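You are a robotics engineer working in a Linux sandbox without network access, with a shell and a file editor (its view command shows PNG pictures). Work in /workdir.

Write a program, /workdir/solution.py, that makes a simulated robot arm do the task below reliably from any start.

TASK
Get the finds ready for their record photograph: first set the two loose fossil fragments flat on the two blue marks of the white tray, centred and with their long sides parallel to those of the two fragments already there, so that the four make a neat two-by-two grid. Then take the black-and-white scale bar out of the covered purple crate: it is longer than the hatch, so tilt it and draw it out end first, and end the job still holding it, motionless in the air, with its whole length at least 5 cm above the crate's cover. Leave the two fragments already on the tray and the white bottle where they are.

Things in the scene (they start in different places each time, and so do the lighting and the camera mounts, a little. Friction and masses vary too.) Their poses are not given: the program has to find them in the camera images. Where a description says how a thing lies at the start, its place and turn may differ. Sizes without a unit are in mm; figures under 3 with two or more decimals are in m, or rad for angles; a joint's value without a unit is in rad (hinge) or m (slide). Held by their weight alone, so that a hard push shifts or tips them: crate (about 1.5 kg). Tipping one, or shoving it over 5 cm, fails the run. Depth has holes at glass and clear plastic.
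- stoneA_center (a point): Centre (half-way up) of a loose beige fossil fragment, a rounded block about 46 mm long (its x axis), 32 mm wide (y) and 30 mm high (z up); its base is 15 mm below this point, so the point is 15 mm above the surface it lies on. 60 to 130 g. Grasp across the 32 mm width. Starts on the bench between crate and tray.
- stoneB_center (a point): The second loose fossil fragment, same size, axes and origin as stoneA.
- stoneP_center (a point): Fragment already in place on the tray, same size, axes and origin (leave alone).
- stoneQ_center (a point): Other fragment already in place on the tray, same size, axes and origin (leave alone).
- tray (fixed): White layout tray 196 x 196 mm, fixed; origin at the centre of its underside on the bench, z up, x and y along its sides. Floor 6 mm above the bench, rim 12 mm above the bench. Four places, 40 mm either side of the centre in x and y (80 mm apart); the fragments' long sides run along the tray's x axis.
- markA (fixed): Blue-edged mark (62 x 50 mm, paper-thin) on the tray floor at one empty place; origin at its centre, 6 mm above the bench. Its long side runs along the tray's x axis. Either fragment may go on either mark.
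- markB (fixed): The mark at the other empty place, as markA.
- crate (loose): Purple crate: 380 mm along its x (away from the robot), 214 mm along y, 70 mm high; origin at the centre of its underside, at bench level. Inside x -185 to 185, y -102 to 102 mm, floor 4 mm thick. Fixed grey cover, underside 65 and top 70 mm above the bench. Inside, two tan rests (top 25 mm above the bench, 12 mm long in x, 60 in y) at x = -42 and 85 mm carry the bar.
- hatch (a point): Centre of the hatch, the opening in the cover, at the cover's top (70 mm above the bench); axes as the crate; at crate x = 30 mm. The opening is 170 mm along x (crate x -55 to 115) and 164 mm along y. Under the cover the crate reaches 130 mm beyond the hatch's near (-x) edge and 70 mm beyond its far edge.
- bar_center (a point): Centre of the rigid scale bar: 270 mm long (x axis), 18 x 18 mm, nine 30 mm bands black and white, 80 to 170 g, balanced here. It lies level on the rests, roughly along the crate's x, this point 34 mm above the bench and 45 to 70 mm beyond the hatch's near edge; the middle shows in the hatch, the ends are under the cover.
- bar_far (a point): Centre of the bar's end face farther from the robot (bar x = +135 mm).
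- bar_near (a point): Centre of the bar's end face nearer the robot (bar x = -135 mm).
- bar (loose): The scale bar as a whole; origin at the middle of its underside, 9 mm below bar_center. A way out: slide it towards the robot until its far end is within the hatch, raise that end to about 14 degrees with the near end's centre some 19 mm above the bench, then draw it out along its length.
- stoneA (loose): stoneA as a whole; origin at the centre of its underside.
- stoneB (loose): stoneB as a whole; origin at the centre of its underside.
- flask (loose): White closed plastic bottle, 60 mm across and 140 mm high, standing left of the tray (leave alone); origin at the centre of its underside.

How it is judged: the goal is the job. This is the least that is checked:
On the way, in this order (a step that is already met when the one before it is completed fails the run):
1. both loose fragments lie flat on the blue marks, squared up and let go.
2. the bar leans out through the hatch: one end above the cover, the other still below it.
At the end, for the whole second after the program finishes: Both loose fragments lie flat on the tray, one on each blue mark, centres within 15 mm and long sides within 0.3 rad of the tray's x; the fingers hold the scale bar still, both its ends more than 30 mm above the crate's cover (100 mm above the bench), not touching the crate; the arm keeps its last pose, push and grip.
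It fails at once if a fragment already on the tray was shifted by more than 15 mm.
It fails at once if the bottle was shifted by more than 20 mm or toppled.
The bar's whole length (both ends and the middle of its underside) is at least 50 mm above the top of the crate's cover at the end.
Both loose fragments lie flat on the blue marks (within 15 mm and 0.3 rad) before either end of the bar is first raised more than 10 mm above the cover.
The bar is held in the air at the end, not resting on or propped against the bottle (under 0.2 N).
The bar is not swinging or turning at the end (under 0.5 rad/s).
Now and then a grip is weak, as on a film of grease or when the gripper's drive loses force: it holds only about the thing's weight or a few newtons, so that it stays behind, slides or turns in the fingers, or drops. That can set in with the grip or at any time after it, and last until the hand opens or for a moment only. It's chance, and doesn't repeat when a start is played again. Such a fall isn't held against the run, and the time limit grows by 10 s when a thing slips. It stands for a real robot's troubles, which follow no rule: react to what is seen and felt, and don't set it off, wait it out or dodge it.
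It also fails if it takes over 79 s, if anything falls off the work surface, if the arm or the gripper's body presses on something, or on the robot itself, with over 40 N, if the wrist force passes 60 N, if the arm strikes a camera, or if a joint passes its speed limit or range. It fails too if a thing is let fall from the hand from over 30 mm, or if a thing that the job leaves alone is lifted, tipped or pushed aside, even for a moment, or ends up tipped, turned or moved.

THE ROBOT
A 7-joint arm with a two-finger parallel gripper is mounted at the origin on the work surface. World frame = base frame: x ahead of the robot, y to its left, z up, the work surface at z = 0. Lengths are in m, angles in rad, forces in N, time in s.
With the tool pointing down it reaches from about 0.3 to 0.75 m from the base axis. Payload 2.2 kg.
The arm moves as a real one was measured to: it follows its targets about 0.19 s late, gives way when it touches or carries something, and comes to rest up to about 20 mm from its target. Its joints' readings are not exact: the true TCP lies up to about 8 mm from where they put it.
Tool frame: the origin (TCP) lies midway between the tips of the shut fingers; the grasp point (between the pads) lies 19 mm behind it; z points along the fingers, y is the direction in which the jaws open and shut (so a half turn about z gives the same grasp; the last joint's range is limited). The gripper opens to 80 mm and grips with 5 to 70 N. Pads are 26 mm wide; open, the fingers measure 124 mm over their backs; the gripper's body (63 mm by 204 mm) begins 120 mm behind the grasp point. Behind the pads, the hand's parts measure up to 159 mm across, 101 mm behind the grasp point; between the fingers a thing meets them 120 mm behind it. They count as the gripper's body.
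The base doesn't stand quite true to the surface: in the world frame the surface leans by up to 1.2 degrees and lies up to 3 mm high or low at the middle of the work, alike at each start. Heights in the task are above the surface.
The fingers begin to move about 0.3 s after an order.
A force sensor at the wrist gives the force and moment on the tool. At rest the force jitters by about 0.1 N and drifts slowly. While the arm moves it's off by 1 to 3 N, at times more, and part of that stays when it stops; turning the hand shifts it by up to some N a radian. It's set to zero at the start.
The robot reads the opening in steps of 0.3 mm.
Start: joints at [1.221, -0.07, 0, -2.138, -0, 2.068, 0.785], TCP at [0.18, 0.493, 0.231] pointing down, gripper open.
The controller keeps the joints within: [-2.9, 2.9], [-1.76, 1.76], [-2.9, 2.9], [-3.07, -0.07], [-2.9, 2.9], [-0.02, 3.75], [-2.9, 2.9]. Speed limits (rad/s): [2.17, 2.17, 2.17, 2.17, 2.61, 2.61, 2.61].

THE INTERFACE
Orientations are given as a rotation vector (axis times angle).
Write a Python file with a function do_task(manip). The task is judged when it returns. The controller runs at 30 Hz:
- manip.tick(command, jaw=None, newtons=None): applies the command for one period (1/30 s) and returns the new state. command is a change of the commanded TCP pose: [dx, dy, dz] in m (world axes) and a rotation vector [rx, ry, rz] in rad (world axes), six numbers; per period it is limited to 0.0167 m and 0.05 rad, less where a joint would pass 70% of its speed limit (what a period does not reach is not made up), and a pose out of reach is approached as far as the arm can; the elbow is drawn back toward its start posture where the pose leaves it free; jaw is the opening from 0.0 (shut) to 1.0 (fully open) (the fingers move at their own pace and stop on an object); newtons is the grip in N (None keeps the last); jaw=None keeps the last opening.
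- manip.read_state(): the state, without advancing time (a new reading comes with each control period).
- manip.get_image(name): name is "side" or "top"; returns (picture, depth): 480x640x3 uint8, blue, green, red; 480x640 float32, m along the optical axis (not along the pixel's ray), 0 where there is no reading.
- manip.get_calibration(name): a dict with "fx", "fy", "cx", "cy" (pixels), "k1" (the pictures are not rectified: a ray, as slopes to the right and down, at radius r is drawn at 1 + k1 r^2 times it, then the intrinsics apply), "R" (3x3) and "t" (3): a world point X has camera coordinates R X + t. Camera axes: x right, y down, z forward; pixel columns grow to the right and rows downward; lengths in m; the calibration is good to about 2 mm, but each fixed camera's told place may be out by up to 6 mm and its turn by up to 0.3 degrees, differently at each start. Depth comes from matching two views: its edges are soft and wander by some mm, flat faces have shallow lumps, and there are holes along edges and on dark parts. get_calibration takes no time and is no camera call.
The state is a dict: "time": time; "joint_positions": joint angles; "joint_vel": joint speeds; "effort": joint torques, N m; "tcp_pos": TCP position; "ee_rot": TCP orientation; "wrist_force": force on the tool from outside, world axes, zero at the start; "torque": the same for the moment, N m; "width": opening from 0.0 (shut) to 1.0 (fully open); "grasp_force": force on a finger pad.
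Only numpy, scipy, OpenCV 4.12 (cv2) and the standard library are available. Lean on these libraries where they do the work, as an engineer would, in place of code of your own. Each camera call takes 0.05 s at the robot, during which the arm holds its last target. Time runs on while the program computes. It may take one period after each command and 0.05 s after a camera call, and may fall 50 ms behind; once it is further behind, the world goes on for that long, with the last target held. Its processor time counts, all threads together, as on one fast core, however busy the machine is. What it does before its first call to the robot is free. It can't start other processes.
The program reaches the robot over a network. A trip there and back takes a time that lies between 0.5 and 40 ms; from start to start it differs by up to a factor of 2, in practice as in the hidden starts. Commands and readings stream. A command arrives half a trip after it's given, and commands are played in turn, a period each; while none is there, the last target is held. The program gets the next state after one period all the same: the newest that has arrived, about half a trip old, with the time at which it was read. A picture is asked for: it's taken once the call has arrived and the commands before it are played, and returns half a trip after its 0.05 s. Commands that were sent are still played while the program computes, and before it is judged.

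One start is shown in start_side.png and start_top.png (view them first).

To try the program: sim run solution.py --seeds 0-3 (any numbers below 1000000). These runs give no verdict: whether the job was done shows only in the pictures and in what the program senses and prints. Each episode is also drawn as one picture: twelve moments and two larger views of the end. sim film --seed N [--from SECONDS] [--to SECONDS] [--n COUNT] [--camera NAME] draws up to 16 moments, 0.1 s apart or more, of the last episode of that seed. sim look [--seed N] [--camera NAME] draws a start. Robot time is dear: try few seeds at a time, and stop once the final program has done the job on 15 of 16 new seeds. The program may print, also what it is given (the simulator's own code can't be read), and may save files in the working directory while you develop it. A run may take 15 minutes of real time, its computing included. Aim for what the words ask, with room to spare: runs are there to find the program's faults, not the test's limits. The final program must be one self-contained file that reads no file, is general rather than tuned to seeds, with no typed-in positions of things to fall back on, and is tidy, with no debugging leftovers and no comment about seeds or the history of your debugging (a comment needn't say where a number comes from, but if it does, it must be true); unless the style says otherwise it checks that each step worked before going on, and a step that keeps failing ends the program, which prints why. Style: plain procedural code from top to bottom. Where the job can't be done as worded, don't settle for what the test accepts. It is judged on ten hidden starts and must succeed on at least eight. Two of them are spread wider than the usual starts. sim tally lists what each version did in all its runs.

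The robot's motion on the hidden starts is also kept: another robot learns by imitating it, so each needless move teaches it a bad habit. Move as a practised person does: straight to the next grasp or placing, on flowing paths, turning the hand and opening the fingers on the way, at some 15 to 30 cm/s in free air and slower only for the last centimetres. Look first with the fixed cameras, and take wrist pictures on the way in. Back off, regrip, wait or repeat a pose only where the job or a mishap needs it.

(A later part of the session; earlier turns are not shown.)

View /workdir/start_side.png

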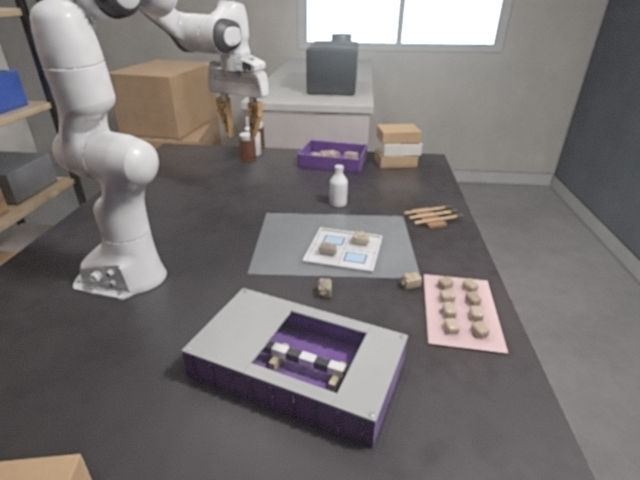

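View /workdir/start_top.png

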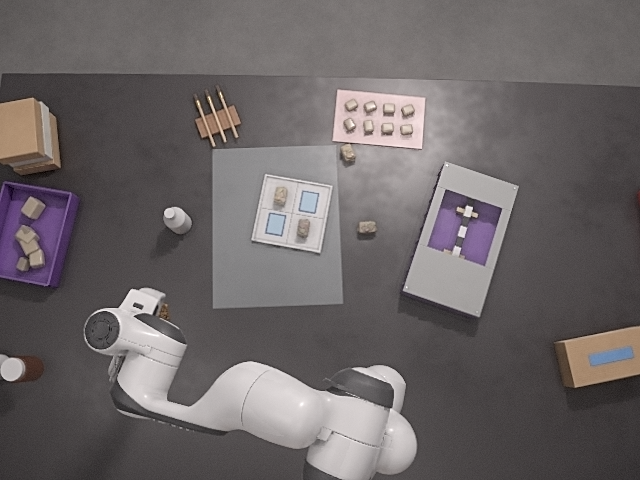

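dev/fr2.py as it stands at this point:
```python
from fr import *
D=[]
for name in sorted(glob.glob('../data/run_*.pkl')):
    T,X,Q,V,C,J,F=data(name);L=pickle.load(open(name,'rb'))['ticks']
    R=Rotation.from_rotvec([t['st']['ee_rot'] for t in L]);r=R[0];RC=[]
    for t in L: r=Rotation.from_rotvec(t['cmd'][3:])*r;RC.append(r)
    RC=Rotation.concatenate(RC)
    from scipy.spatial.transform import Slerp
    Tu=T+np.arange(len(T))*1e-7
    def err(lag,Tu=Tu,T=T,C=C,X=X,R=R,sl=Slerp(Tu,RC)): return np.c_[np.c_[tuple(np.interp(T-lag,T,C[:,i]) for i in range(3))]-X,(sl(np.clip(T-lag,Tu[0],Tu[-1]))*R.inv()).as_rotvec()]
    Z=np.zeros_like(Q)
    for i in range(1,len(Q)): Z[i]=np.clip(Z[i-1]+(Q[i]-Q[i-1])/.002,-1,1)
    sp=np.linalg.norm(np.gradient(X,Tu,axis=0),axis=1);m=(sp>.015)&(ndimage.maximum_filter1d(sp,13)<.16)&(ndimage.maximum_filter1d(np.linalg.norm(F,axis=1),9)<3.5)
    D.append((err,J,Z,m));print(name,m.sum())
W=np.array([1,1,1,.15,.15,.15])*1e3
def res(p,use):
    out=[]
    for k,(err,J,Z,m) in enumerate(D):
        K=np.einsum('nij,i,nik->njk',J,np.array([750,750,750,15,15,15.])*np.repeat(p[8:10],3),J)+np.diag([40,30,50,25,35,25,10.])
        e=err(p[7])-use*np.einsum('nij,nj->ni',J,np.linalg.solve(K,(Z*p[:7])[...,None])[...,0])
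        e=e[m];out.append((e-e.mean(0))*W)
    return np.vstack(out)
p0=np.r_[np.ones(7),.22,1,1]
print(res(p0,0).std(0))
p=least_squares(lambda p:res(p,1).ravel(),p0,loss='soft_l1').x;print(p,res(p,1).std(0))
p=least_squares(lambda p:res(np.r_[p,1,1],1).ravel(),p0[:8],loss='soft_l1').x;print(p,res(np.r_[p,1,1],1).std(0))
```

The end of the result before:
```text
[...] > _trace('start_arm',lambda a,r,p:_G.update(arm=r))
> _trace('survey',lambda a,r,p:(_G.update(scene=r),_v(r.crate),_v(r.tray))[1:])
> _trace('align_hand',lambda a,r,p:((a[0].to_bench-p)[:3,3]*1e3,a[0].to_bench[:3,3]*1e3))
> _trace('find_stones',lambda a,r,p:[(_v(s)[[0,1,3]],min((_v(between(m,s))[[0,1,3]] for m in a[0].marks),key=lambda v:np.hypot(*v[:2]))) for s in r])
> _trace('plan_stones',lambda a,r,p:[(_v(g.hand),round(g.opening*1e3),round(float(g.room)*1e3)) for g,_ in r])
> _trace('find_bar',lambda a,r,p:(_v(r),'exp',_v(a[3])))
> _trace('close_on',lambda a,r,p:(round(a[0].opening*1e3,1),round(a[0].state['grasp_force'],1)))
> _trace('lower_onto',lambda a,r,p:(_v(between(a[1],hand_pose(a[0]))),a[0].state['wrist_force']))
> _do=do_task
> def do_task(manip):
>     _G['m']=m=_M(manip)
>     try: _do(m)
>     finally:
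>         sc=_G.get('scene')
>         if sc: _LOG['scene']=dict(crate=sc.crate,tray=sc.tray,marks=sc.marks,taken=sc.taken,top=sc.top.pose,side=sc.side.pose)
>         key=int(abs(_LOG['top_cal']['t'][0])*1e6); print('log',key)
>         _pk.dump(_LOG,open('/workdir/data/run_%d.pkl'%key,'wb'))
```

```bash
cd /workdir && sim run dev/traced.py --seeds 100 | sed 's/array//g'
```

```text
seed 100: ran (44.22 s, 0.17 s of it while the program computed)
  peaks (forces smoothed over 0.04 s; joint_speed as a share of its limit): {'wrist_N': 4.75, 'joint_speed': 0.55}
  printed:
    [ 0.00] survey (95ms) (([ 516.9, -153.6,    0. ,   10. ,    0. ,    0. ]), ([566.4, 280.6,   6. ,  -7.3,  -0. ,   0. ]))
    [ 0.00] start_arm (0ms) None
    [ 0.00] align_hand (8ms) (([-9.3,  0.3, -0.6]), ([-9.3,  0.3,  1.5]))
    [ 0.00] find_bar (12ms) (([14.4,  1.8, 32.5,  3.3,  0.6,  0. ]), 'exp', ([-20.,   0.,  34.,   0.,   0.,   0.]))
    [ 0.00] find_stones (40ms) [(([508.9,  67. ,  63. ]), ([ -70. , -179.2,   70.3])), (([581.4,  29.1,  37.9]), ([   6.7, -207.6,   45.1]))]
    [ 0.00] plan_stones (16ms) [(([508.9,  67. ,   8. ,  63. ,   0. ,   0. ]), 52, 10), (([581.4,  29.1,   8. ,  37.9,   0. ,   0. ]), 46, 7)]
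    [ 2.93] align_hand (10ms) (([ 1.9,  0.7, -0.2]), ([-7.4,  1. ,  1.3]))
    [ 3.83] lower_onto (32ms) (([-2. , -0.2,  0.9,  0. , -0.2, -0. ]), ([0. , 0.1, 0.3]))
    [ 4.53] close_on (29ms) (29.8, 39.9)
    [ 6.66] align_hand (6ms) (([ 0.8,  1. , -6.6]), ([-6.9,  1.8, -5.3]))
    [ 7.35] lower_onto (26ms) (([ 1.3, -1.8, -0.2, -0.1,  0.1, -0. ]), ([-0.9,  0.1, -1.6]))
    [ 9.82] align_hand (6ms) (([ 0.6,  1.4, -1.5]), ([-6.8,  2.4, -0.6]))
    [10.91] lower_onto (42ms) (([-2. ,  1.7, -0.9,  0.1, -0.3, -0.1]), ([-0.8,  0.4,  0.4]))
    [11.54] close_on (28ms) (29.8, 39.9)
    [13.41] align_hand (7ms) (([-0.7,  0.1, -1.7]), ([-7.7,  1.9, -5.8]))
    [14.38] lower_onto (46ms) (([-0.5, -2.9, -1. ,  0.1,  0.2, -0.5]), ([-0.5,  0.4, -0.6]))
    [16.98] find_stones (35ms) [(([606.8, 316.5,  -5.6]), ([-4.5,  0.6,  1.6])), (([600. , 237.8,  -3.7]), ([-1.2,  1.8,  3.6]))]
    [17.44] align_hand (8ms) (([3.3, 0. , 0.3]), ([-3.9,  1.9, -0.3]))
    [18.33] lower_onto (32ms) (([-1.4, -0.5,  1.3,  0.2, -0.2, -0.2]), ([-0.2, -0.5, -0.8]))
    [19.10] close_on (29ms) (15.5, 59.9)
    [20.43] find_bar (9ms) (([-29.1,   7.9,  56.2,  -4.9,  -5.9,   0. ]), 'exp', ([-28.9,   1.5,  43.6,   0.1,   3.1,  -0.1]))
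    Scale bar: it shifted in the fingers; looking again.
    [20.43] find_bar (8ms) (([-30.2,   2.7,  44.8,  -0. ,   3.5,  -0. ]), 'exp', ([-20.5,   2.5,  32.6,  -0.3,   4. ,   0.1]))
    [21.38] lower_onto (25ms) (([ 0.4, -0.9,  1.7,  0.4, -0.5,  0.4]), ([ 0.1,  0.4, -1.3]))
    [22.72] find_bar (8ms) (([-29.9,   3.8,  33.9,  -3.8,  -2.5,  -0. ]), 'exp', ([-20.,   0.,  34.,   0.,   0.,   0.]))
    [23.12] find_bar (12ms) (([-29. ,   3.5,  34.5,  -4.3,  -2.8,   0. ]), 'exp', ([-20.,   0.,  34.,   0.,   0.,   0.]))
    [23.78] align_hand (5ms) (([-0.4,  0.1,  0.5]), ([-4.6,  2. ,  0.2]))
    [24.68] lower_onto (37ms) (([-0.2, -0.9,  1. , -0. ,  0. , -0.1]), ([-0.4,  0.8,  0.2]))
    [25.44] close_on (29ms) (15.5, 59.8)
    On lifting, the grip went weak; gripping again.
    [25.64] lower_onto (1ms) (([ 0.1, -1.5, -1.3, -0.1, -0.1, -0.1]), ([-0.5,  0.5, -0. ]))
    [26.14] lower_onto (2ms) (([ 0.5, -1.8,  0.1, -0.1, -0.2, -0. ]), ([-0.3,  0.6,  0.5]))
    [26.91] close_on (34ms) (14.0, 60.0)
    [27.71] find_bar (6ms) (([-28.7,  -0.5,  38. ,  -1.2,   5.9,  -0. ]), 'exp', ([-29. ,  -0.4,  40.5,  -2. ,   2.3,   0.5]))
    Scale bar: it shifted in the fingers; looking again.
    [27.83] find_bar (9ms) (([-31.6,  -1.4,  40.8,  -0.4,   7.1,   0. ]), 'exp', ([-21. ,  -1.1,  32.5,  -1. ,   4. ,   0.4]))
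    [28.73] lower_onto (31ms) (([ 2.1,  0.8,  2.2,  0.4, -0. ,  0.4]), ([-2.2,  0.6,  5.1]))
    [30.06] find_bar (8ms) (([-27.8,  -0. ,  32.4,  -1.6,  -0.6,  -0. ]), 'exp', ([-20.,   0.,  34.,   0.,   0.,   0.]))
    [30.46] find_bar (4ms) (([-28.8,   0.1,  32.8,  -2.3,  -1.2,   0. ]), 'exp', ([-20.,   0.,  34.,   0.,   0.,   0.]))
    [31.12] align_hand (4ms) (([ 0.1, -0.3,  0.5]), ([-4.4,  1.7,  0.6]))
    [32.02] lower_onto (34ms) (([-1.8,  1. ,  0.4, -0.1,  0. , -0. ]), ([-0.5, -0.4,  0.1]))
    [32.78] close_on (25ms) (14.0, 59.9)
    [33.48] find_bar (6ms) (([-28.1,  -1.6,  47.3,  -2.6,  -4.2,  -0. ]), 'exp', ([-28.8,  -4.4,  38.4,  -1.5,   2.5,   0.4]))
    Scale bar: it shifted in the fingers; looking again.
    [33.71] find_bar (6ms) (([-32.9,  -3.6,  40.2,   1. ,   6. ,   0. ]), 'exp', ([-19.9,  -3.5,  32.9,  -0.5,   5.6,   0.3]))
    [34.60] lower_onto (32ms) (([ 2.3,  0.1,  1.5,  0.3, -0.5,  0.5]), ([-1.2,  1.1,  5.1]))
    [35.93] find_bar (8ms) (([-28.5,  -1.7,  32. ,  -2. ,  -0.3,   0. ]), 'exp', ([-20.,   0.,  34.,   0.,   0.,   0.]))
    [36.33] find_bar (8ms) (([-29.5,  -1.8,  32.5,  -1.6,  -0.3,   0. ]), 'exp', ([-20.,   0.,  34.,   0.,   0.,   0.]))
    [37.00] align_hand (5ms) (([-0.4, -0. ,  0.3]), ([-4.9,  1.8,  0.6]))
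    [37.86] lower_onto (21ms) (([-0.4, -0.1,  2.1, -0.2,  0. , -0.1]), ([-0.3, -0.3,  0.2]))
    [38.62] close_on (25ms) (14.0, 59.9)
    [39.29] find_bar (6ms) (([-26.9,  -5. ,  39.6,   0.2,   3. ,   0. ]), 'exp', ([-27.4,  -4.8,  41.3,  -1.1,   2.7,   0.4]))
    [42.72] find_bar (6ms) (([ 59.6,   1.1, 166.2,   2. ,   0.8,   0. ]), 'exp', ([ 57.9,  -0.5, 168.6,  -0.1,   0.3,   0.1]))
    Done: both fragments are on their marks and the bar is held above the crate.
    log 86234
seed 100 drawn, picture: /workdir/pics/film_45_100.png
1 run
```

```bash
cd /workdir && cat dev/rp.py; cat dev/t14.py; ls data | head -60; python3 - <<'E'
import pickle,glob,numpy as np
for f in sorted(glob.glob('/workdir/data/run_*.pkl')):
    L=pickle.load(open(f,'rb'))
    w=np.array([(t['st']['width']*80,t['st']['grasp_force']) for t in L['ticks']])
    b=w[(w[:,1]>55),0]; s=w[(w[:,1]>35)&(w[:,1]<45)&(w[:,0]>24),0]
    print(f[-12:], np.round(np.percentile(b,[2,50,98]),1) if len(b) else None, np.round(np.percentile(s,[2,50,98]),1) if len(s) else None)
E
```

```text
import sys,pickle,glob;sys.path.insert(0,'/workdir')
import solution as S
from solution import *
np.set_printoptions(precision=1,suppress=True,linewidth=220)
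def _v(p): return None if p is None else np.r_[to_vector(p)[:3]*1e3,np.degrees(to_vector(p)[3:])]
def replay(f):
  L=pickle.load(open(f,'rb'))
  class M:
    def get_calibration(s,n): return L[n+'_cal']
  sc=SimpleNamespace(**L['scene'])
  for n in('top','side'):
    c=open_camera(M(),n);c.pose=L['scene'][n];setattr(sc,n,c)
  for n,(im,dp),st,k in L['pics']:
    c=getattr(sc,n);c.picture,c.depth=im,dp;arm=SimpleNamespace(readings=[],forces=[],grips=[],ties=[],held=True if st['grasp_force']>5 else None)
    for t in L['ticks'][max(0,k-5):k]: note_state(arm,t['st'])
    note_state(arm,st);arm.to_bench=L['ticks'][min(k,len(L['ticks'])-1)]['to_bench'].copy()
    yield n,sc,arm,to_pose(recalled(arm.readings,st['time']-PICTURE_AGE))
def crop(cam,P,w=50,up=80,dn=30,k=4):
    u,v=project(cam,P[None])[0].astype(int);im=cv2.copyMakeBorder(cam.picture,200,200,200,200,0)
    return cv2.resize(im[v+200-up:v+200+dn,u+200-w:u+200+w],None,fx=k,fy=k,interpolation=cv2.INTER_CUBIC),lambda X:((project(cam,X)-[u-w,v-up]+.5)*k-.5).round().astype(int)
def sheet(t,n,name):
    t=t+[t[0]*0]*(-len(t)%n);cv2.imwrite('/workdir/pics/'+name,np.vstack([np.hstack(t[i:i+n]) for i in range(0,len(t),n)]))
if __name__=='__main__':
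  t=[]
  for f in sys.argv[1:]:
    for n,sc,arm,rd in replay('../data/run_%s.pkl'%f):
      if n!='side':continue
      H=arm.to_bench@rd;im,pr=crop(sc.side,H[:3,3])
      for q in pr(apply(H,[[sx*np.interp(z,[0,.12],[.01,.013]),sy*(arm.opening/2+np.interp(z,[0,.03,.08],[.004,.019,.038])),z] for z in(0,.03,.06,.09) for sx in(1,-1) for sy in(1,-1)])): cv2.circle(im,tuple(q),1,(0,255,0),-1)
      cv2.putText(im,'%.1f'%arm.state['time'],(5,20),0,.6,(0,255,255));t.append(im)
  sheet(t,5,'rp.png')
from t10 import *
from t10 import _v
import inspect
def patch(name,*pairs):
    src=inspect.getsource(getattr(S,name))
    for a,b in pairs: assert a in src,a;src=src.replace(a,b)
    exec(src,S.__dict__)
S.G=G={}
patch('find_stones',("        if np.median(sample","        G.setdefault('c',[]).append((rough[0],np.median(sample(top, pinkness, rough + ring)),relief[(grid==rough).all(2)][0]))\n        if np.median(sample"),("    stones = []\n","    stones = [];G['m']=sorted([round(float(m),2) for m,_ in found])[::-1]\n"))
patch('find_tray',("        if (abs(size","        G.setdefault('s',[]).append(size*1e3)\n        if (abs(size"))
patch('find_crate',("        if (abs(size","        G['cs']=size*1e3\n        if (abs(size"))
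patch('find_bar',("    return axis @","    G['b']=match[best];return axis @"))
for name,d in datasets():
    G.clear();sc=S.survey(M(d));st=S.find_stones(sc);b=S.find_bar(sc,frame([.18,.49,.23]),.08,bar_pose(0,.034,0));c=np.array(G['c']);real=c[c[:,0]<.74];fake=c[c[:,0]>=.74]
    print(name,np.sort(real[:,1]),fake[:,1].min(),'relief',np.sort(real[:,2])*1e3,G['m'],'bar %.2f'%G['b'],_v(b)[:2])
cap0_122428.pkl
cap10_74543.pkl
cap11_91346.pkl
cap1_97860.pkl
cap2_79248.pkl
cap3_122043.pkl
cap4_75331.pkl
cap5_127762.pkl
cap6_71690.pkl
cap7_109815.pkl
cap8_74189.pkl
cap9_114804.pkl
probe.pkl
run_101018.pkl
run_106688.pkl
run_111445.pkl
run_114457.pkl
run_118430.pkl
run_125560.pkl
run_149190.pkl
run_69242.pkl
run_73916.pkl
run_81877.pkl
run_84294.pkl
run_86234.pkl
run_90937.pkl
run_91346.pkl
run_94882.pkl
run_97392.pkl
run_99818.pkl
n_101018.pkl [15.5 15.5 15.5] [30.3 30.3 30.3]
n_106688.pkl [15.5 15.5 15.5] [29.8 29.8 30.3]
n_111445.pkl [15.5 15.5 15.5] [29.8 29.8 29.8]
n_114457.pkl None [28.3 29.2 29.8]
n_118430.pkl [15.5 15.5 15.5] [29.8 29.8 29.8]
n_125560.pkl [15.5 15.5 15.5] [29.8 29.8 29.8]
n_149190.pkl [10.9 14.  15.5] None
un_69242.pkl [15.5 15.5 15.5] [29.8 29.8 29.8]
un_73916.pkl [15.5 15.5 15.5] [29.8 29.8 29.8]
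un_81877.pkl [14. 14. 14.] [29.2 29.2 29.8]
un_84294.pkl [13.2 14.  15.5] None
un_86234.pkl [14.  14.  15.5] [29.8 29.8 29.8]
un_90937.pkl [15.5 15.5 15.5] None
un_91346.pkl [14. 14. 14.] [29.2 29.5 29.8]
un_94882.pkl None [28.9 29.5 29.8]
un_97392.pkl None [29.8 29.8 29.8]
un_99818.pkl [15.5 15.5 15.5] [29.8 29.8 29.8]
```

```bash
cd /workdir/dev && cat > t16.py <<'E'
from rp import *
from rp import _v
t=[]
for n,sc,arm,rd in replay('../data/run_86234.pkl'):
    if n!='side' or arm.state['time']<20 and arm.state['time']>1: continue
    H=arm.to_bench@rd
    exp=between(sc.crate,H@np.linalg.inv(frame([.01,0,-.011])))
    pts,br=bar_points(sc,H,arm.opening,.1)
    ax,on=fit_rod(sc,pts)
    im,pr=crop(sc.side,apply(sc.crate,[.03,0,.05]),w=50,up=35,dn=25,k=6)
    im2=im.copy()
    for q,o in zip(pr(pts),on): cv2.circle(im2,tuple(q),1,(0,255,0) if o else (0,0,255),-1)
    a,b=pr(apply(ax,[[-.1,0,0],[.1,0,0]]));cv2.line(im2,tuple(a),tuple(b),(255,255,0))
    cv2.putText(im2,'%.1f n=%d'%(arm.state['time'],len(pts)),(5,20),0,.6,(0,255,255))
    if round(arm.state['time']) in(0,21,28,34,23): t+= [im,im2]
sheet(t[:12],2,'rp.png')
E
python3 t16.py
```

View /workdir/pics/rp.png

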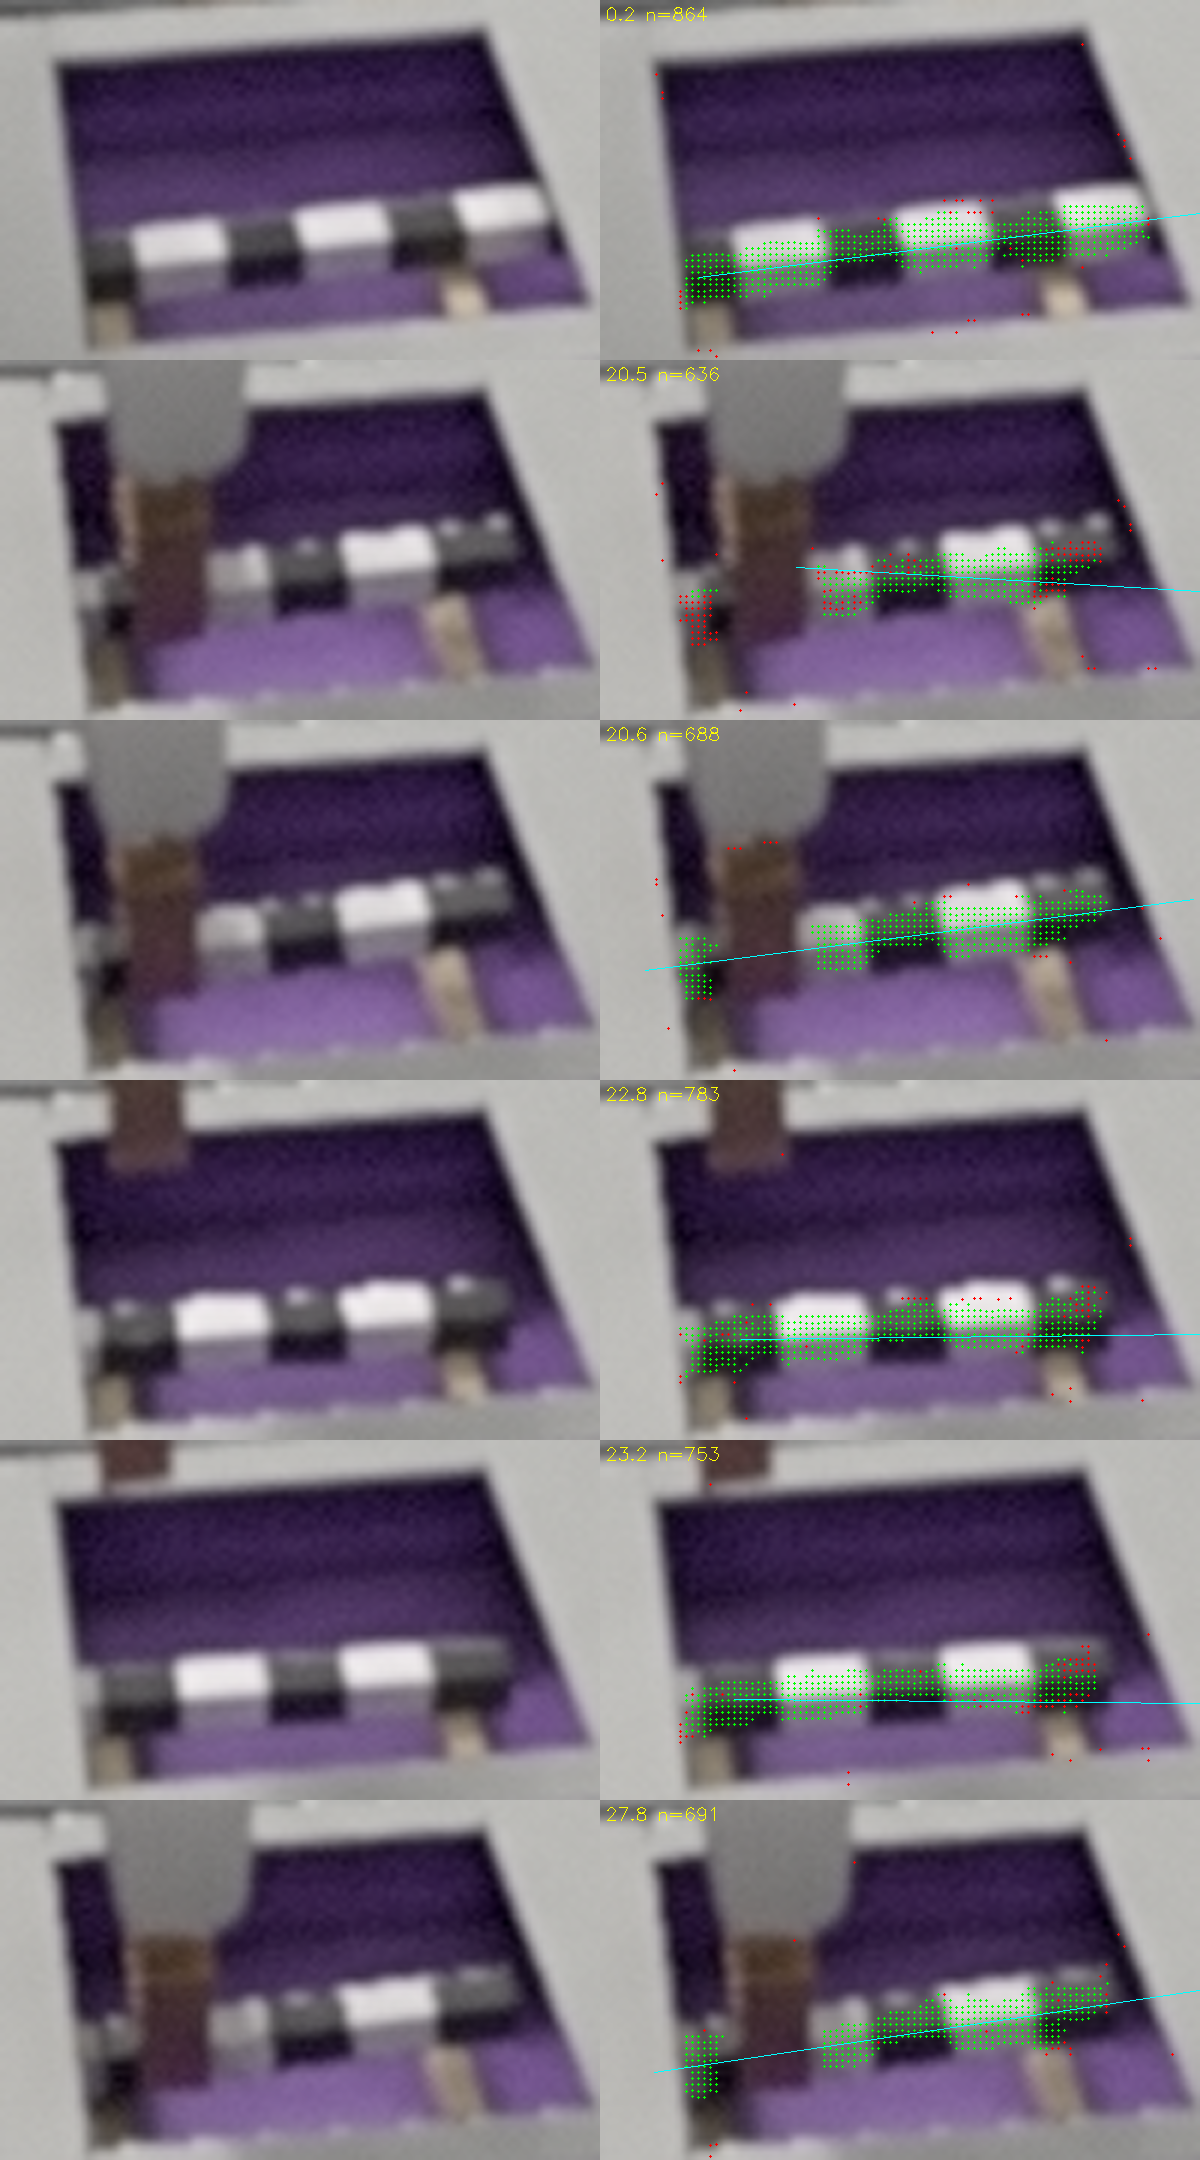

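```bash
cd /workdir/dev && cat t10.py | head -40; cat > t17.py <<'E'
from rp import *
from rp import _v
import os
cases=[]
for f in sorted(glob.glob('../data/run_*.pkl')):
    L=pickle.load(open(f,'rb'))
    if 'scene' not in L: continue
    for n,sc,arm,rd in replay(f):
        if n!='side': continue
        H=arm.to_bench@rd; h=between(sc.crate,H); g=arm.state['grasp_force']
        if arm.state['time']<1: kind='start'
        elif g>55 and 0.011<arm.opening<0.018 and h[2,3]<0.045 : kind='mid'
        elif g>55 and 0.011<arm.opening<0.018 and h[2,3]>0.14 : kind='end'
        elif g<5 and abs(h[1,3])<0.05 and h[2,3]>0.11: kind='again'
        else: continue
        pts,br=bar_points(sc,H,arm.opening,.1)
        s=SimpleNamespace(crate=sc.crate,side=SimpleNamespace(**vars(sc.side)))
        cases.append((f[12:-4],arm.state['time'],kind,s,H,arm.opening,pts))
pickle.dump(cases,open('../data/barcases.pk','wb'));print(len(cases))
E
python3 t17.py
cat > t18.py <<'E'
from rp import *
from rp import _v
cases=pickle.load(open('../data/barcases.pk','rb'))
old=S.fit_rod
def mk(w,pca=True,fs=1.5,loss='cauchy'):
  def fit_rod(scene, points):
    a, b = points[np.random.default_rng(0).integers(len(points), size=(2, 120))]
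    lines = (b - a) / (np.linalg.norm(b - a, axis=1, keepdims=True) + 1e-9)
    few = points[::len(points) // 250 + 1]
    support = (np.linalg.norm(np.cross(few - a[:, None], lines[:, None]), axis=2) < 0.011).sum(1)
    best = np.argmax(support * (np.linalg.norm(b - a, axis=1) > 0.02))
    near = points[np.linalg.norm(np.cross(points - a[best], lines[best]), axis=1) < 0.022]
    near = near[::len(near) // 500 + 1]
    centre = near.mean(0)
    line = np.linalg.svd(near-centre,full_matrices=False)[2][0]
    line = line*np.sign(line @ scene.crate[:3, 0])
    sight = centre - scene.side.pose[:3, 3]
    yaw, pitch = np.arctan2(line[1], line[0]), np.arcsin(line[2])
    rough = frame(centre + 0.007 * sight / np.linalg.norm(sight), yaw, pitch)
    across=np.cross(line,sight);across/=np.linalg.norm(across)
    def rod(v):
        return frame(apply(rough, [0, v[0], v[1]]), yaw + 10 * v[2], pitch + 10 * v[3])
    def gaps(v, points):
        return box_distance(abs(local(rod(v), points)[:, 1:]) - BAR_RADIUS)
    def res(v):
        p=local(rod(v),near)[:,1:]
        return 1000*np.r_[box_distance(abs(p)-BAR_RADIUS), w*p@(across@rough[:3,1:3])]
    v = least_squares(res, np.full(4, 1e-3), loss=loss, f_scale=fs, x_scale=1e-3, ftol=1e-3).x
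    return rod(v), abs(gaps(v, points)) < 0.004
  return fit_rod
def ev(fn,verbose=False):
    S.fit_rod=fn;R={}
    for name,t,kind,sc,H,op,pts in cases:
        h=between(sc.crate,H)
        exp=h@frame([-.01,0,.011]) if kind in('mid','end') else bar_pose(-.02,.034,0)
        b=S.find_bar(sc,H,op,exp)
        if b is None: e=np.full(6,np.nan)
        else: e=_v(between(exp,b))
        R.setdefault(kind,[]).append((name,t,e))
    return R
if __name__=='__main__':
    Rs=[ev(f) for f in(old,mk(0),mk(.15),mk(.3))]
    for k in Rs[0]:
        print(k)
        for rows in zip(*[R[k] for R in Rs]):
            print('%7s %5.1f'%rows[0][:2],' | '.join('%6.1f %5.1f %5.1f %5.1f %5.1f'%tuple(r[2][:5]) for r in rows))
E
python3 t18.py
```

```text
from rp import *
from rp import _v
import geo
class M:
    def __init__(s,d,k=0): s.d=d;s.k=k
    def get_calibration(s,n): return s.d[n+'_cal']
    def get_image(s,n): return s.d[n][s.k]
def datasets():
    for f in geo.fs: yield f[-10:],pickle.load(open(f,'rb'))
    for f in sorted(glob.glob('../data/run_*')):
        L=pickle.load(open(f,'rb'));yield f[-10:],dict(top_cal=L['top_cal'],side_cal=L['side_cal'],top=[L['pics'][0][1]],side=[L['pics'][1][1]])
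def side_fit(side,P):
    lo,hi=[-.04,-.035,-.008],[.04,.035,.025];pts,_=cloud(side,window_round(side,P,lo,hi));p=local(P,pts);p=p[(p>lo).all(1)&(p<hi).all(1)]
    r=least_squares(lambda s:1e3*(box_distance(abs(p-[*s,0])-STONE/2+.006)-.006),[1e-3,1e-3],loss='cauchy',f_scale=2,x_scale=1e-3);sh=P[:3,:3]@[*r.x,0];P=frame(sh)@P
    K=4;win=window_round(side,P,[-.045,-.045,-.03],[.045,.045,.03]);o=np.array([win[1].start,win[0].start])
    b,_,r=cv2.split(cv2.resize(side.picture[win],None,fx=K,fy=K).astype(np.float32));w=np.clip((r-b)/(r+b+20),0,.1);T=np.zeros_like(w)
    cv2.fillConvexPoly(T,cv2.convexHull(np.round((project(side,apply(P,list(product(*zip(-STONE/2,STONE/2)))))-o+.5)*K-.5).astype(np.int32)),1)
    m=3*K;_,best,_,at=cv2.minMaxLoc(cv2.matchTemplate(w,T[m:-m,m:-m],cv2.TM_CCOEFF_NORMED))
    return np.array([sh[0]+(at[0]-m)/K*local(side.pose,P[:3,3])[2]/side.cal['fx'],sh[1]])*1e3,best
if __name__=='__main__':
  R=[]
  for name,d in datasets():
    sc=survey(M(d));h=heights(sc.top);b,g,r=cv2.split(sc.top.picture.astype(np.float32));out=[]
    dm=(fit_marks(sc.side,sc.tray,sc.marks)-fit_marks(sc.top,sc.tray,sc.marks))[:2]*1e3
    for t in sc.taken:
        x,y,yaw,_=fit_stone(sc.top,(h,r-b),t[:3,3]);out+= [*((np.array([x,y])-t[:2,3])*1e3),*side_fit(sc.side,frame(t[:3,3],yaw))[0]]
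    for s in find_stones(sc): out+=[*side_fit(sc.side,s)[0]]
    o=np.array(out);R.append(np.r_[dm,o]);print(name,'marks',dm,'| P top',o[0:2],'side',o[2:4],'Q top',o[4:6],'side',o[6:8],'| loose side-top',o[8:10],o[10:])
  print(np.mean(R,0),np.std(R,0),sep='\n')
88
start
 101018   0.2   23.6  -3.6  -2.0  -0.5   0.3 |   24.1  -3.6  -2.0  -0.5   0.3 |   24.1  -3.5  -2.0  -0.6   0.3 |   24.1  -3.5  -2.0  -0.6   0.3
 106688   0.2   11.7   5.9  -1.1  -2.2   0.2 |   11.6   5.9  -1.1  -2.2   0.2 |   11.6   5.9  -1.1  -2.1   0.2 |   11.6   5.9  -1.1  -2.1   0.2
 111445   0.2   15.5  -0.2   0.1   0.4   0.2 |   15.6  -0.2   0.1   0.4   0.2 |   15.6  -0.2   0.1   0.4   0.2 |   14.6  -0.2   0.1   0.4   0.2
 114457   0.2   24.2   1.3   0.7  -2.3  -0.4 |   24.3   1.3   0.7  -2.3  -0.4 |   24.3   1.2   0.7  -2.3  -0.4 |   24.3   1.3   0.7  -2.3  -0.4
 118430   0.1   19.0  -1.9  -1.1  -2.3  -0.3 |   18.7  -1.9  -1.1  -2.3  -0.3 |   18.7  -1.9  -1.2  -2.3  -0.3 |   18.7  -1.9  -1.2  -2.3  -0.3
 125560   0.2   18.8  -4.0  -0.8   2.9   0.2 |   18.7  -4.0  -0.8   2.9   0.2 |   19.7  -3.9  -0.8   2.9   0.2 |   18.7  -3.9  -0.8   2.9   0.2
 149190   0.2   24.8   6.4  -0.2  -1.8  -0.4 |   24.9   6.4  -0.2  -1.8  -0.4 |   24.9   6.4  -0.1  -1.8  -0.4 |   24.9   6.5  -0.1  -1.8  -0.4
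  69242   0.2   32.9  -0.1  -1.5   1.0   0.7 |   33.6  -0.1  -1.5   1.0   0.7 |   33.6  -0.0  -1.4   1.0   0.7 |   33.6   0.1  -1.3   1.0   0.7
  73916   0.2   25.9  -3.8  -0.5   2.3  -0.2 |   26.1  -3.8  -0.5   2.3  -0.2 |   26.1  -3.8  -0.6   2.3  -0.2 |   26.1  -3.9  -0.6   2.2  -0.3
  81877   0.2   25.3   2.3   0.4   1.1   0.0 |   26.0   2.3   0.4   1.0   0.0 |   25.0   2.2   0.4   1.0   0.0 |   26.0   2.2   0.3   1.0   0.0
  84294   0.2   25.0   4.2  -1.2  -0.8   0.4 |   25.0   4.2  -1.2  -0.8   0.4 |   25.0   4.3  -1.2  -0.8   0.3 |   25.0   4.4  -1.1  -0.8   0.3
  86234   0.2   34.4   1.8  -1.5   3.3   0.6 |   34.3   1.8  -1.5   3.3   0.6 |   34.3   1.9  -1.5   3.3   0.6 |   34.3   1.9  -1.4   3.3   0.5
  90937   0.2   21.6   6.3  -0.1   2.1  -0.8 |   21.3   6.3  -0.1   2.1  -0.8 |   21.3   6.3  -0.1   2.1  -0.8 |   21.3   6.3  -0.1   2.1  -0.8
  91346   0.1   13.8   5.5  -0.6  -2.2   0.3 |   13.8   5.5  -0.7  -2.1   0.3 |   13.8   5.5  -0.7  -2.1   0.3 |   13.8   5.4  -0.7  -2.1   0.3
  94882   0.1   11.0  -2.8  -0.8   1.9   0.1 |   10.8  -2.8  -0.8   1.9   0.1 |   10.8  -2.8  -0.9   1.9   0.1 |   10.8  -2.8  -0.9   2.0   0.1
  97392   0.1   30.5   1.1  -1.1  -1.9  -0.2 |   30.4   1.1  -1.1  -1.9  -0.2 |   30.4   1.1  -1.1  -1.9  -0.2 |   30.4   1.1  -1.0  -1.9  -0.2
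  99818   0.2   17.1   4.1  -0.2  -0.1  -0.7 |   17.3   4.1  -0.2  -0.1  -0.7 |   17.3   4.1  -0.2  -0.1  -0.7 |   17.3   4.1  -0.2  -0.1  -0.7
mid
 101018  21.1   -0.3   0.3   2.3   0.3  -0.9 |    0.1   0.3   2.3   0.3  -0.9 |    0.1   0.2   2.2   0.3  -0.8 |    0.1   0.2   2.2   0.4  -0.8
 111445  21.5    0.3   1.0   3.0  -0.3  -0.4 |    0.1   1.0   3.0  -0.3  -0.4 |    0.1   1.0   3.0  -0.3  -0.4 |    0.1   1.0   3.0  -0.3  -0.4
 118430  24.0   -0.0   0.5   0.5   0.3   0.5 |   -0.4   0.5   0.5   0.3   0.5 |   -0.4   0.5   0.5   0.3   0.5 |   -0.4   0.5   0.5   0.3   0.5
 125560  22.2    1.7  -1.6   0.7   0.2   1.2 |    2.4  -1.6   0.7   0.2   1.2 |    2.4  -1.6   0.7   0.2   1.2 |    2.4  -1.6   0.7   0.2   1.2
 149190  14.1   -1.8   1.2  -1.2   0.4   0.5 |   -1.1   1.2  -1.2   0.4   0.5 |   -1.1   1.2  -1.1   0.4   0.5 |   -1.1   1.3  -1.1   0.4   0.5
 149190  30.3   -2.9   1.3   0.1  -0.7  -0.2 |   -3.1   1.3   0.1  -0.7  -0.2 |   -3.1   1.3   0.1  -0.6  -0.2 |   -3.1   1.4   0.1  -0.6  -0.1
 149190  39.0  -13.3   1.0  -2.8   0.4  -0.4 |  -13.6   1.0  -2.8   0.4  -0.4 |  -13.6   1.0  -2.8   0.4  -0.4 |  -13.6   1.1  -2.8   0.4  -0.3
  69242  21.7    0.8  -0.5   1.6   1.2   0.3 |    0.3  -0.5   1.6   1.2   0.3 |    0.3  -0.5   1.6   1.2   0.3 |    0.3  -0.4   1.7   1.2   0.3
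  73916  20.5    0.5  -0.1   2.7   0.6  -1.8 |    0.5  -0.1   2.7   0.6  -1.8 |    0.5  -0.1   2.7   0.6  -1.8 |    0.5  -0.0   2.7   0.5  -1.8
  81877  21.2   -0.3   0.6   2.1   0.6  -0.3 |   -0.4   0.6   2.1   0.6  -0.3 |   -0.4   0.6   2.1   0.6  -0.3 |   -0.4   0.6   2.1   0.6  -0.3
  84294   8.6    2.9  -1.3  -0.4   0.7   0.3 |    2.8  -1.3  -0.5   0.7   0.3 |    2.8  -1.3  -0.4   0.7   0.3 |    2.8  -1.2  -0.4   0.7   0.3
  84294  16.2   -2.0  -1.2  -1.9   0.6  -0.7 |   -2.0  -1.2  -1.9   0.6  -0.7 |   -2.0  -1.2  -1.9   0.7  -0.7 |   -2.0  -1.1  -1.9   0.7  -0.7
  86234  20.5    0.7   6.4  13.8  -5.1  -8.8 |    1.0   5.2   9.6  -4.3  -6.4 |    0.5   4.8  13.4  -4.1  -8.9 |    0.5   4.9  13.5  -4.2  -9.1
  86234  20.6    0.8   0.3   1.8   0.3  -0.5 |    0.8   0.2   1.7   0.3  -0.4 |   -0.2   0.2   1.7   0.3  -0.4 |    0.8   0.2   1.7   0.3  -0.4
  86234  27.8   -0.3  -0.1  -2.7   0.9   3.9 |   -0.3  -0.1  -2.7   0.9   3.9 |   -0.3  -0.1  -2.7   0.9   3.9 |   -0.3  -0.0  -2.6   0.9   3.9
  86234  27.9   -0.0  -0.4  -2.0   0.6   3.1 |   -0.0  -0.4  -2.0   0.6   3.1 |   -0.0  -0.4  -2.1   0.7   3.2 |   -0.0  -0.5  -2.1   0.8   3.2
  86234  33.6   -1.1   2.6   7.5  -0.9  -6.3 |   -2.3   2.4   3.7  -1.0  -3.9 |   -1.0   2.6   7.7  -1.1  -6.5 |   -2.0   2.7   8.0  -1.1  -6.7
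  86234  33.8   -2.2  -0.2  -2.5   1.6   0.3 |   -2.1  -0.3  -2.5   1.6   0.4 |   -2.2  -0.2  -2.5   1.6   0.4 |   -2.2  -0.2  -2.4   1.6   0.4
  86234  39.4    1.1  -0.2   0.0   1.3   0.4 |    1.1  -0.2   0.0   1.3   0.4 |    1.1  -0.2   0.0   1.4   0.5 |    1.1  -0.1   0.0   1.4   0.5
  90937   7.0   -2.2   1.8   2.3  -0.2  -0.5 |   -1.5   1.7   2.4  -0.1  -0.5 |   -1.5   1.6   2.3  -0.1  -0.5 |   -1.5   1.6   2.3  -0.1  -0.5
  90937  14.3   -6.8   2.4   2.0   0.5  -1.3 |   -6.8   2.4   2.0   0.5  -1.3 |   -6.8   2.3   1.9   0.5  -1.3 |   -6.8   2.3   1.9   0.5  -1.3
  91346  25.5   -0.2  -0.3   0.2   0.9   0.4 |   -1.2  -0.3   0.2   0.9   0.4 |   -1.2  -0.3   0.2   0.9   0.4 |   -1.2  -0.3   0.2   0.9   0.4
  99818  22.8   -0.5   1.0   1.9   0.1  -0.4 |   -1.3   1.1   1.9   0.1  -0.4 |   -1.3   1.1   1.9   0.1  -0.4 |   -1.3   1.1   1.9   0.1  -0.4
end
 101018  24.4    1.0   1.9   1.4   0.5   0.0 |    1.0   1.9   1.4   0.5   0.0 |    1.0   1.9   1.4   0.5   0.0 |    1.0   1.9   1.4   0.5   0.0
 111445  24.9   -0.0   1.8   1.1   0.7   0.3 |   -0.1   1.8   1.1   0.7   0.3 |   -0.1   1.8   1.1   0.7   0.3 |   -0.1   1.8   1.1   0.7   0.3
 118430  27.4    0.7   1.9   0.6   0.7   0.4 |    0.6   1.9   0.6   0.7   0.5 |    0.6   1.9   0.5   0.7   0.5 |    0.6   1.9   0.5   0.7   0.5
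 125560  25.6    1.9   1.0   1.6   0.8  -0.1 |    1.8   1.0   1.6   0.8  -0.1 |    1.8   1.0   1.6   0.8  -0.1 |    1.8   1.0   1.6   0.8  -0.1
  69242  25.1    1.6   2.1   0.6   0.5   0.1 |    1.2   2.1   0.6   0.5   0.1 |    2.2   2.1   0.6   0.5   0.1 |    1.2   2.1   0.6   0.5   0.1
  73916  23.9    0.6   1.8   0.8   0.8  -0.3 |    0.6   1.8   0.8   0.8  -0.3 |    0.6   1.8   0.8   0.8  -0.3 |    0.6   1.8   0.8   0.8  -0.3
  81877  24.7    1.6   1.5   0.5   0.7   0.2 |    1.2   1.5   0.5   0.7   0.2 |    1.2   1.5   0.5   0.7   0.2 |    1.2   1.5   0.5   0.7   0.2
  84294  31.1   10.8   0.8  -4.2   0.3  -0.4 |   10.5   0.8  -4.2   0.3  -0.4 |   10.5   0.8  -4.2   0.3  -0.4 |   10.5   0.8  -4.2   0.3  -0.4
  86234  42.8    2.3   1.6  -0.7   2.1   0.6 |    2.2   1.6  -0.7   2.1   0.6 |    2.2   1.6  -0.7   2.1   0.6 |    2.2   1.6  -0.7   2.1   0.6
  90937  28.7   10.7   1.5  -3.9   0.6   0.4 |   11.1   1.5  -3.9   0.6   0.4 |   11.1   1.5  -3.9   0.6   0.4 |   11.1   1.5  -3.9   0.6   0.4
  91346  28.9    0.1   1.5  -0.5   0.5  -0.1 |    0.2   1.5  -0.5   0.5  -0.1 |    0.2   1.5  -0.5   0.5  -0.1 |    0.2   1.5  -0.5   0.5  -0.2
  99818  26.2   -0.5   1.8   0.9   0.7  -0.1 |   -0.4   1.8   0.9   0.7  -0.1 |   -0.4   1.8   0.9   0.7  -0.1 |   -0.4   1.8   0.9   0.7  -0.1
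again
 149190   9.4  -10.7   0.6  -0.1   0.3  -0.2 |  -10.2   0.6  -0.1   0.3  -0.2 |  -10.2   0.7  -0.0   0.3  -0.2 |  -10.2   0.7   0.0   0.3  -0.2
 149190  16.9   16.1   0.1  13.6  -0.1  14.2 |   16.1   0.1  13.6  -0.1  14.2 |   16.0   0.1  13.7  -0.0  14.2 |   16.0   0.2  13.7  -0.0  14.2
 149190  17.6   15.4   0.3  13.4  -0.0  14.4 |   15.6   0.3  13.5   0.0  14.5 |   15.6   0.3  13.5   0.0  14.5 |   15.6   0.3  13.5   0.0  14.5
 149190  22.5   32.1   9.7  16.2   4.3  15.3 |   31.3   9.7  16.0   4.3  15.3 |   31.3   9.7  16.0   4.3  15.3 |   31.3   9.7  16.1   4.3  15.3
 149190  23.4  -13.3  10.4   0.4   4.4  -0.8 |  -14.0  10.3   0.4   4.4  -0.8 |  -14.0  10.4   0.5   4.4  -0.8 |  -14.0  10.4   0.5   4.5  -0.8
 149190  26.6  -12.8  25.4  -1.1   5.4   0.2 |  -13.7  25.3  -1.1   5.4   0.2 |  -13.7  25.5  -0.9   5.3   0.1 |  -13.7  25.6  -0.9   5.3   0.1
 149190  35.5  -21.1   2.3   0.9   0.4   2.1 |  -21.0   2.3   0.9   0.4   2.1 |  -21.0   2.3   0.9   0.4   2.1 |  -21.0   2.3   0.9   0.4   2.1
 149190  43.3   77.9   4.4  44.5  -0.9  -0.2 |   77.6   4.5  44.6  -0.9  -0.2 |   77.6   4.5  44.6  -0.8  -0.2 |   77.6   4.6  44.7  -0.8  -0.2
  84294  12.3   -9.3  -2.3  -0.6  -2.3  -0.2 |   -9.3  -2.4  -0.6  -2.3  -0.2 |   -9.3  -2.3  -0.6  -2.3  -0.2 |   -9.3  -2.3  -0.6  -2.2  -0.1
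  84294  12.7   -9.0  -3.4  -1.2  -2.2  -0.1 |   -8.4  -3.4  -1.2  -2.2  -0.1 |   -8.4  -3.3  -1.2  -2.1  -0.0 |   -8.4  -3.3  -1.2  -2.1  -0.0
  84294  18.9  102.1   2.1 121.3   0.9  10.5 |  101.7   2.1 121.2   0.9  10.5 |  101.7   2.1 121.2   0.9  10.5 |  102.7   2.1 121.3   0.9  10.5
  84294  21.5   47.9  -0.5  44.5   0.2  -0.1 |   47.1  -0.5  44.5   0.2  -0.1 |   47.1  -0.4  44.6   0.2  -0.1 |   47.1  -0.3  44.6   0.2  -0.1
  84294  21.9   47.3  -0.5  44.3   0.2  -0.1 |   46.9  -0.4  44.3   0.2  -0.1 |   46.9  -0.3  44.4   0.2  -0.1 |   46.9  -0.2  44.5   0.2  -0.1
  84294  22.5   47.5  -0.7  44.3   0.1   0.2 |   47.4  -0.7  44.3   0.1   0.2 |   47.4  -0.5  44.4   0.1   0.2 |   47.4  -0.4  44.5   0.1   0.2
  84294  26.0   74.0  -1.6 136.1   0.2   0.1 |   74.0  -1.6 136.1   0.2   0.1 |   74.0  -1.6 136.0   0.2   0.1 |   74.0  -1.6 136.0   0.2   0.1
  84294  26.1   74.7  -0.8  45.5   1.2   0.2 |   74.7  -0.8  45.5   1.2   0.2 |   74.7  -0.7  45.6   1.2   0.3 |   74.7  -0.7  45.6   1.2   0.3
  84294  27.1   75.0   5.8  44.3   3.1   0.3 |   75.0   5.8  44.3   3.2   0.3 |   75.0   5.9  44.4   3.2   0.3 |   75.0   6.0  44.5   3.2   0.2
  84294  27.6   74.8   5.8  44.7   3.0   0.1 |   74.4   5.8  44.7   3.0   0.1 |   74.4   5.9  44.8   3.0   0.2 |   74.4   5.9  44.8   3.0   0.2
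  84294  28.0   74.6   5.8  44.7   3.3   0.2 |   75.0   5.9  44.7   3.3   0.2 |   75.0   5.9  44.8   3.3   0.2 |   75.0   6.0  44.8   3.3   0.2
  86234  22.8   -9.6   3.9   0.2  -3.4  -2.3 |   -9.5   3.9  -0.4  -3.2  -1.7 |   -9.5   4.1   0.0  -3.3  -2.0 |   -9.5   4.2   0.9  -3.4  -2.7
  86234  23.2   -9.0   3.4   0.5  -4.3  -2.8 |   -8.7   3.2  -0.3  -3.1  -1.8 |   -8.7   3.4   0.2  -3.3  -2.3 |   -8.7   3.5   0.6  -3.8  -2.7
  86234  30.2   -8.4   0.3  -1.5  -1.8  -0.6 |   -7.9   0.2  -1.5  -1.8  -0.6 |   -7.9   0.7  -0.9  -2.2  -1.3 |   -7.9   0.8   0.1  -2.4  -2.3
  86234  30.6   -7.5   0.2  -2.4  -3.0   0.0 |   -8.1   0.2  -2.3  -3.1  -0.1 |   -8.1   0.4  -1.7  -3.3  -0.7 |   -8.1   0.5  -0.6  -3.2  -1.7
  86234  36.0   -9.0  -1.8  -1.9  -2.0  -0.4 |   -8.9  -1.9  -2.0  -2.0  -0.3 |   -8.9  -1.5  -0.3  -2.2  -2.0 |   -8.9  -1.4   0.1  -2.3  -2.2
  86234  36.4   -9.5  -1.8  -1.5  -1.6  -0.3 |   -9.5  -1.8  -1.5  -1.6  -0.3 |   -9.5  -1.3   0.8  -2.4  -2.6 |   -9.5  -1.1   1.0  -2.4  -2.7
  90937  10.7  -16.1  -1.8  -0.3  -4.7   0.1 |  -16.1  -1.9  -0.4  -4.6   0.1 |  -16.1  -1.9  -0.4  -4.6   0.1 |  -16.1  -1.9  -0.4  -4.6   0.1
  90937  11.0  -16.8  -1.9   0.0  -4.5  -0.2 |  -16.6  -1.9   0.0  -4.5  -0.1 |  -16.6  -2.0  -0.0  -4.5  -0.2 |  -16.6  -2.0  -0.0  -4.5  -0.2
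  90937  17.0  102.7   2.9 122.9   0.3  11.1 |  102.4   2.9 122.8   0.3  11.1 |  102.4   2.9 122.8   0.3  11.0 |  102.4   2.9 122.8   0.3  11.0
  90937  19.5   50.3   0.3  44.6  -0.1   0.2 |   49.9   0.3  44.6  -0.1   0.2 |   49.9   0.3  44.6  -0.1   0.2 |   49.9   0.4  44.6  -0.1   0.2
  90937  19.9   50.2   0.5  44.7   0.1   0.3 |   49.5   0.5  44.7   0.1   0.3 |   49.5   0.5  44.8   0.1   0.3 |   49.5   0.5  44.8   0.1   0.3
  90937  20.5   49.7   0.5  44.4   0.0   0.1 |   50.4   0.5  44.4   0.0   0.1 |   50.4   0.6  44.5  -0.0   0.1 |   50.4   0.6  44.5  -0.0   0.1
  90937  23.6   76.2   2.5 138.1   0.9  -0.0 |   75.6   2.5 138.1   0.9  -0.0 |   75.6   2.5 138.1   0.9   0.0 |   75.6   2.5 138.1   0.9   0.0
  90937  23.7   75.6   3.2  44.6   0.8  -0.3 |   75.8   3.2  44.6   0.8  -0.3 |   75.8   3.2  44.6   0.8  -0.3 |   75.8   3.2  44.7   0.8  -0.3
  90937  24.8   76.2  10.4  44.9   2.9  -0.1 |   76.2  10.4  44.9   3.0  -0.1 |   76.2  10.4  45.0   3.0  -0.1 |   76.2  10.4  45.0   3.0  -0.1
  90937  25.2   76.6   9.8  44.9   2.7  -0.2 |   76.9   9.8  44.9   2.7  -0.2 |   76.9   9.9  44.9   2.7  -0.2 |   76.9   9.9  44.9   2.7  -0.1
  90937  25.7   76.6  10.0  44.6   2.8  -0.3 |   76.6  10.0  44.6   2.8  -0.3 |   76.6  10.0  44.7   2.8  -0.3 |   76.6  10.0  44.7   2.8  -0.2
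```

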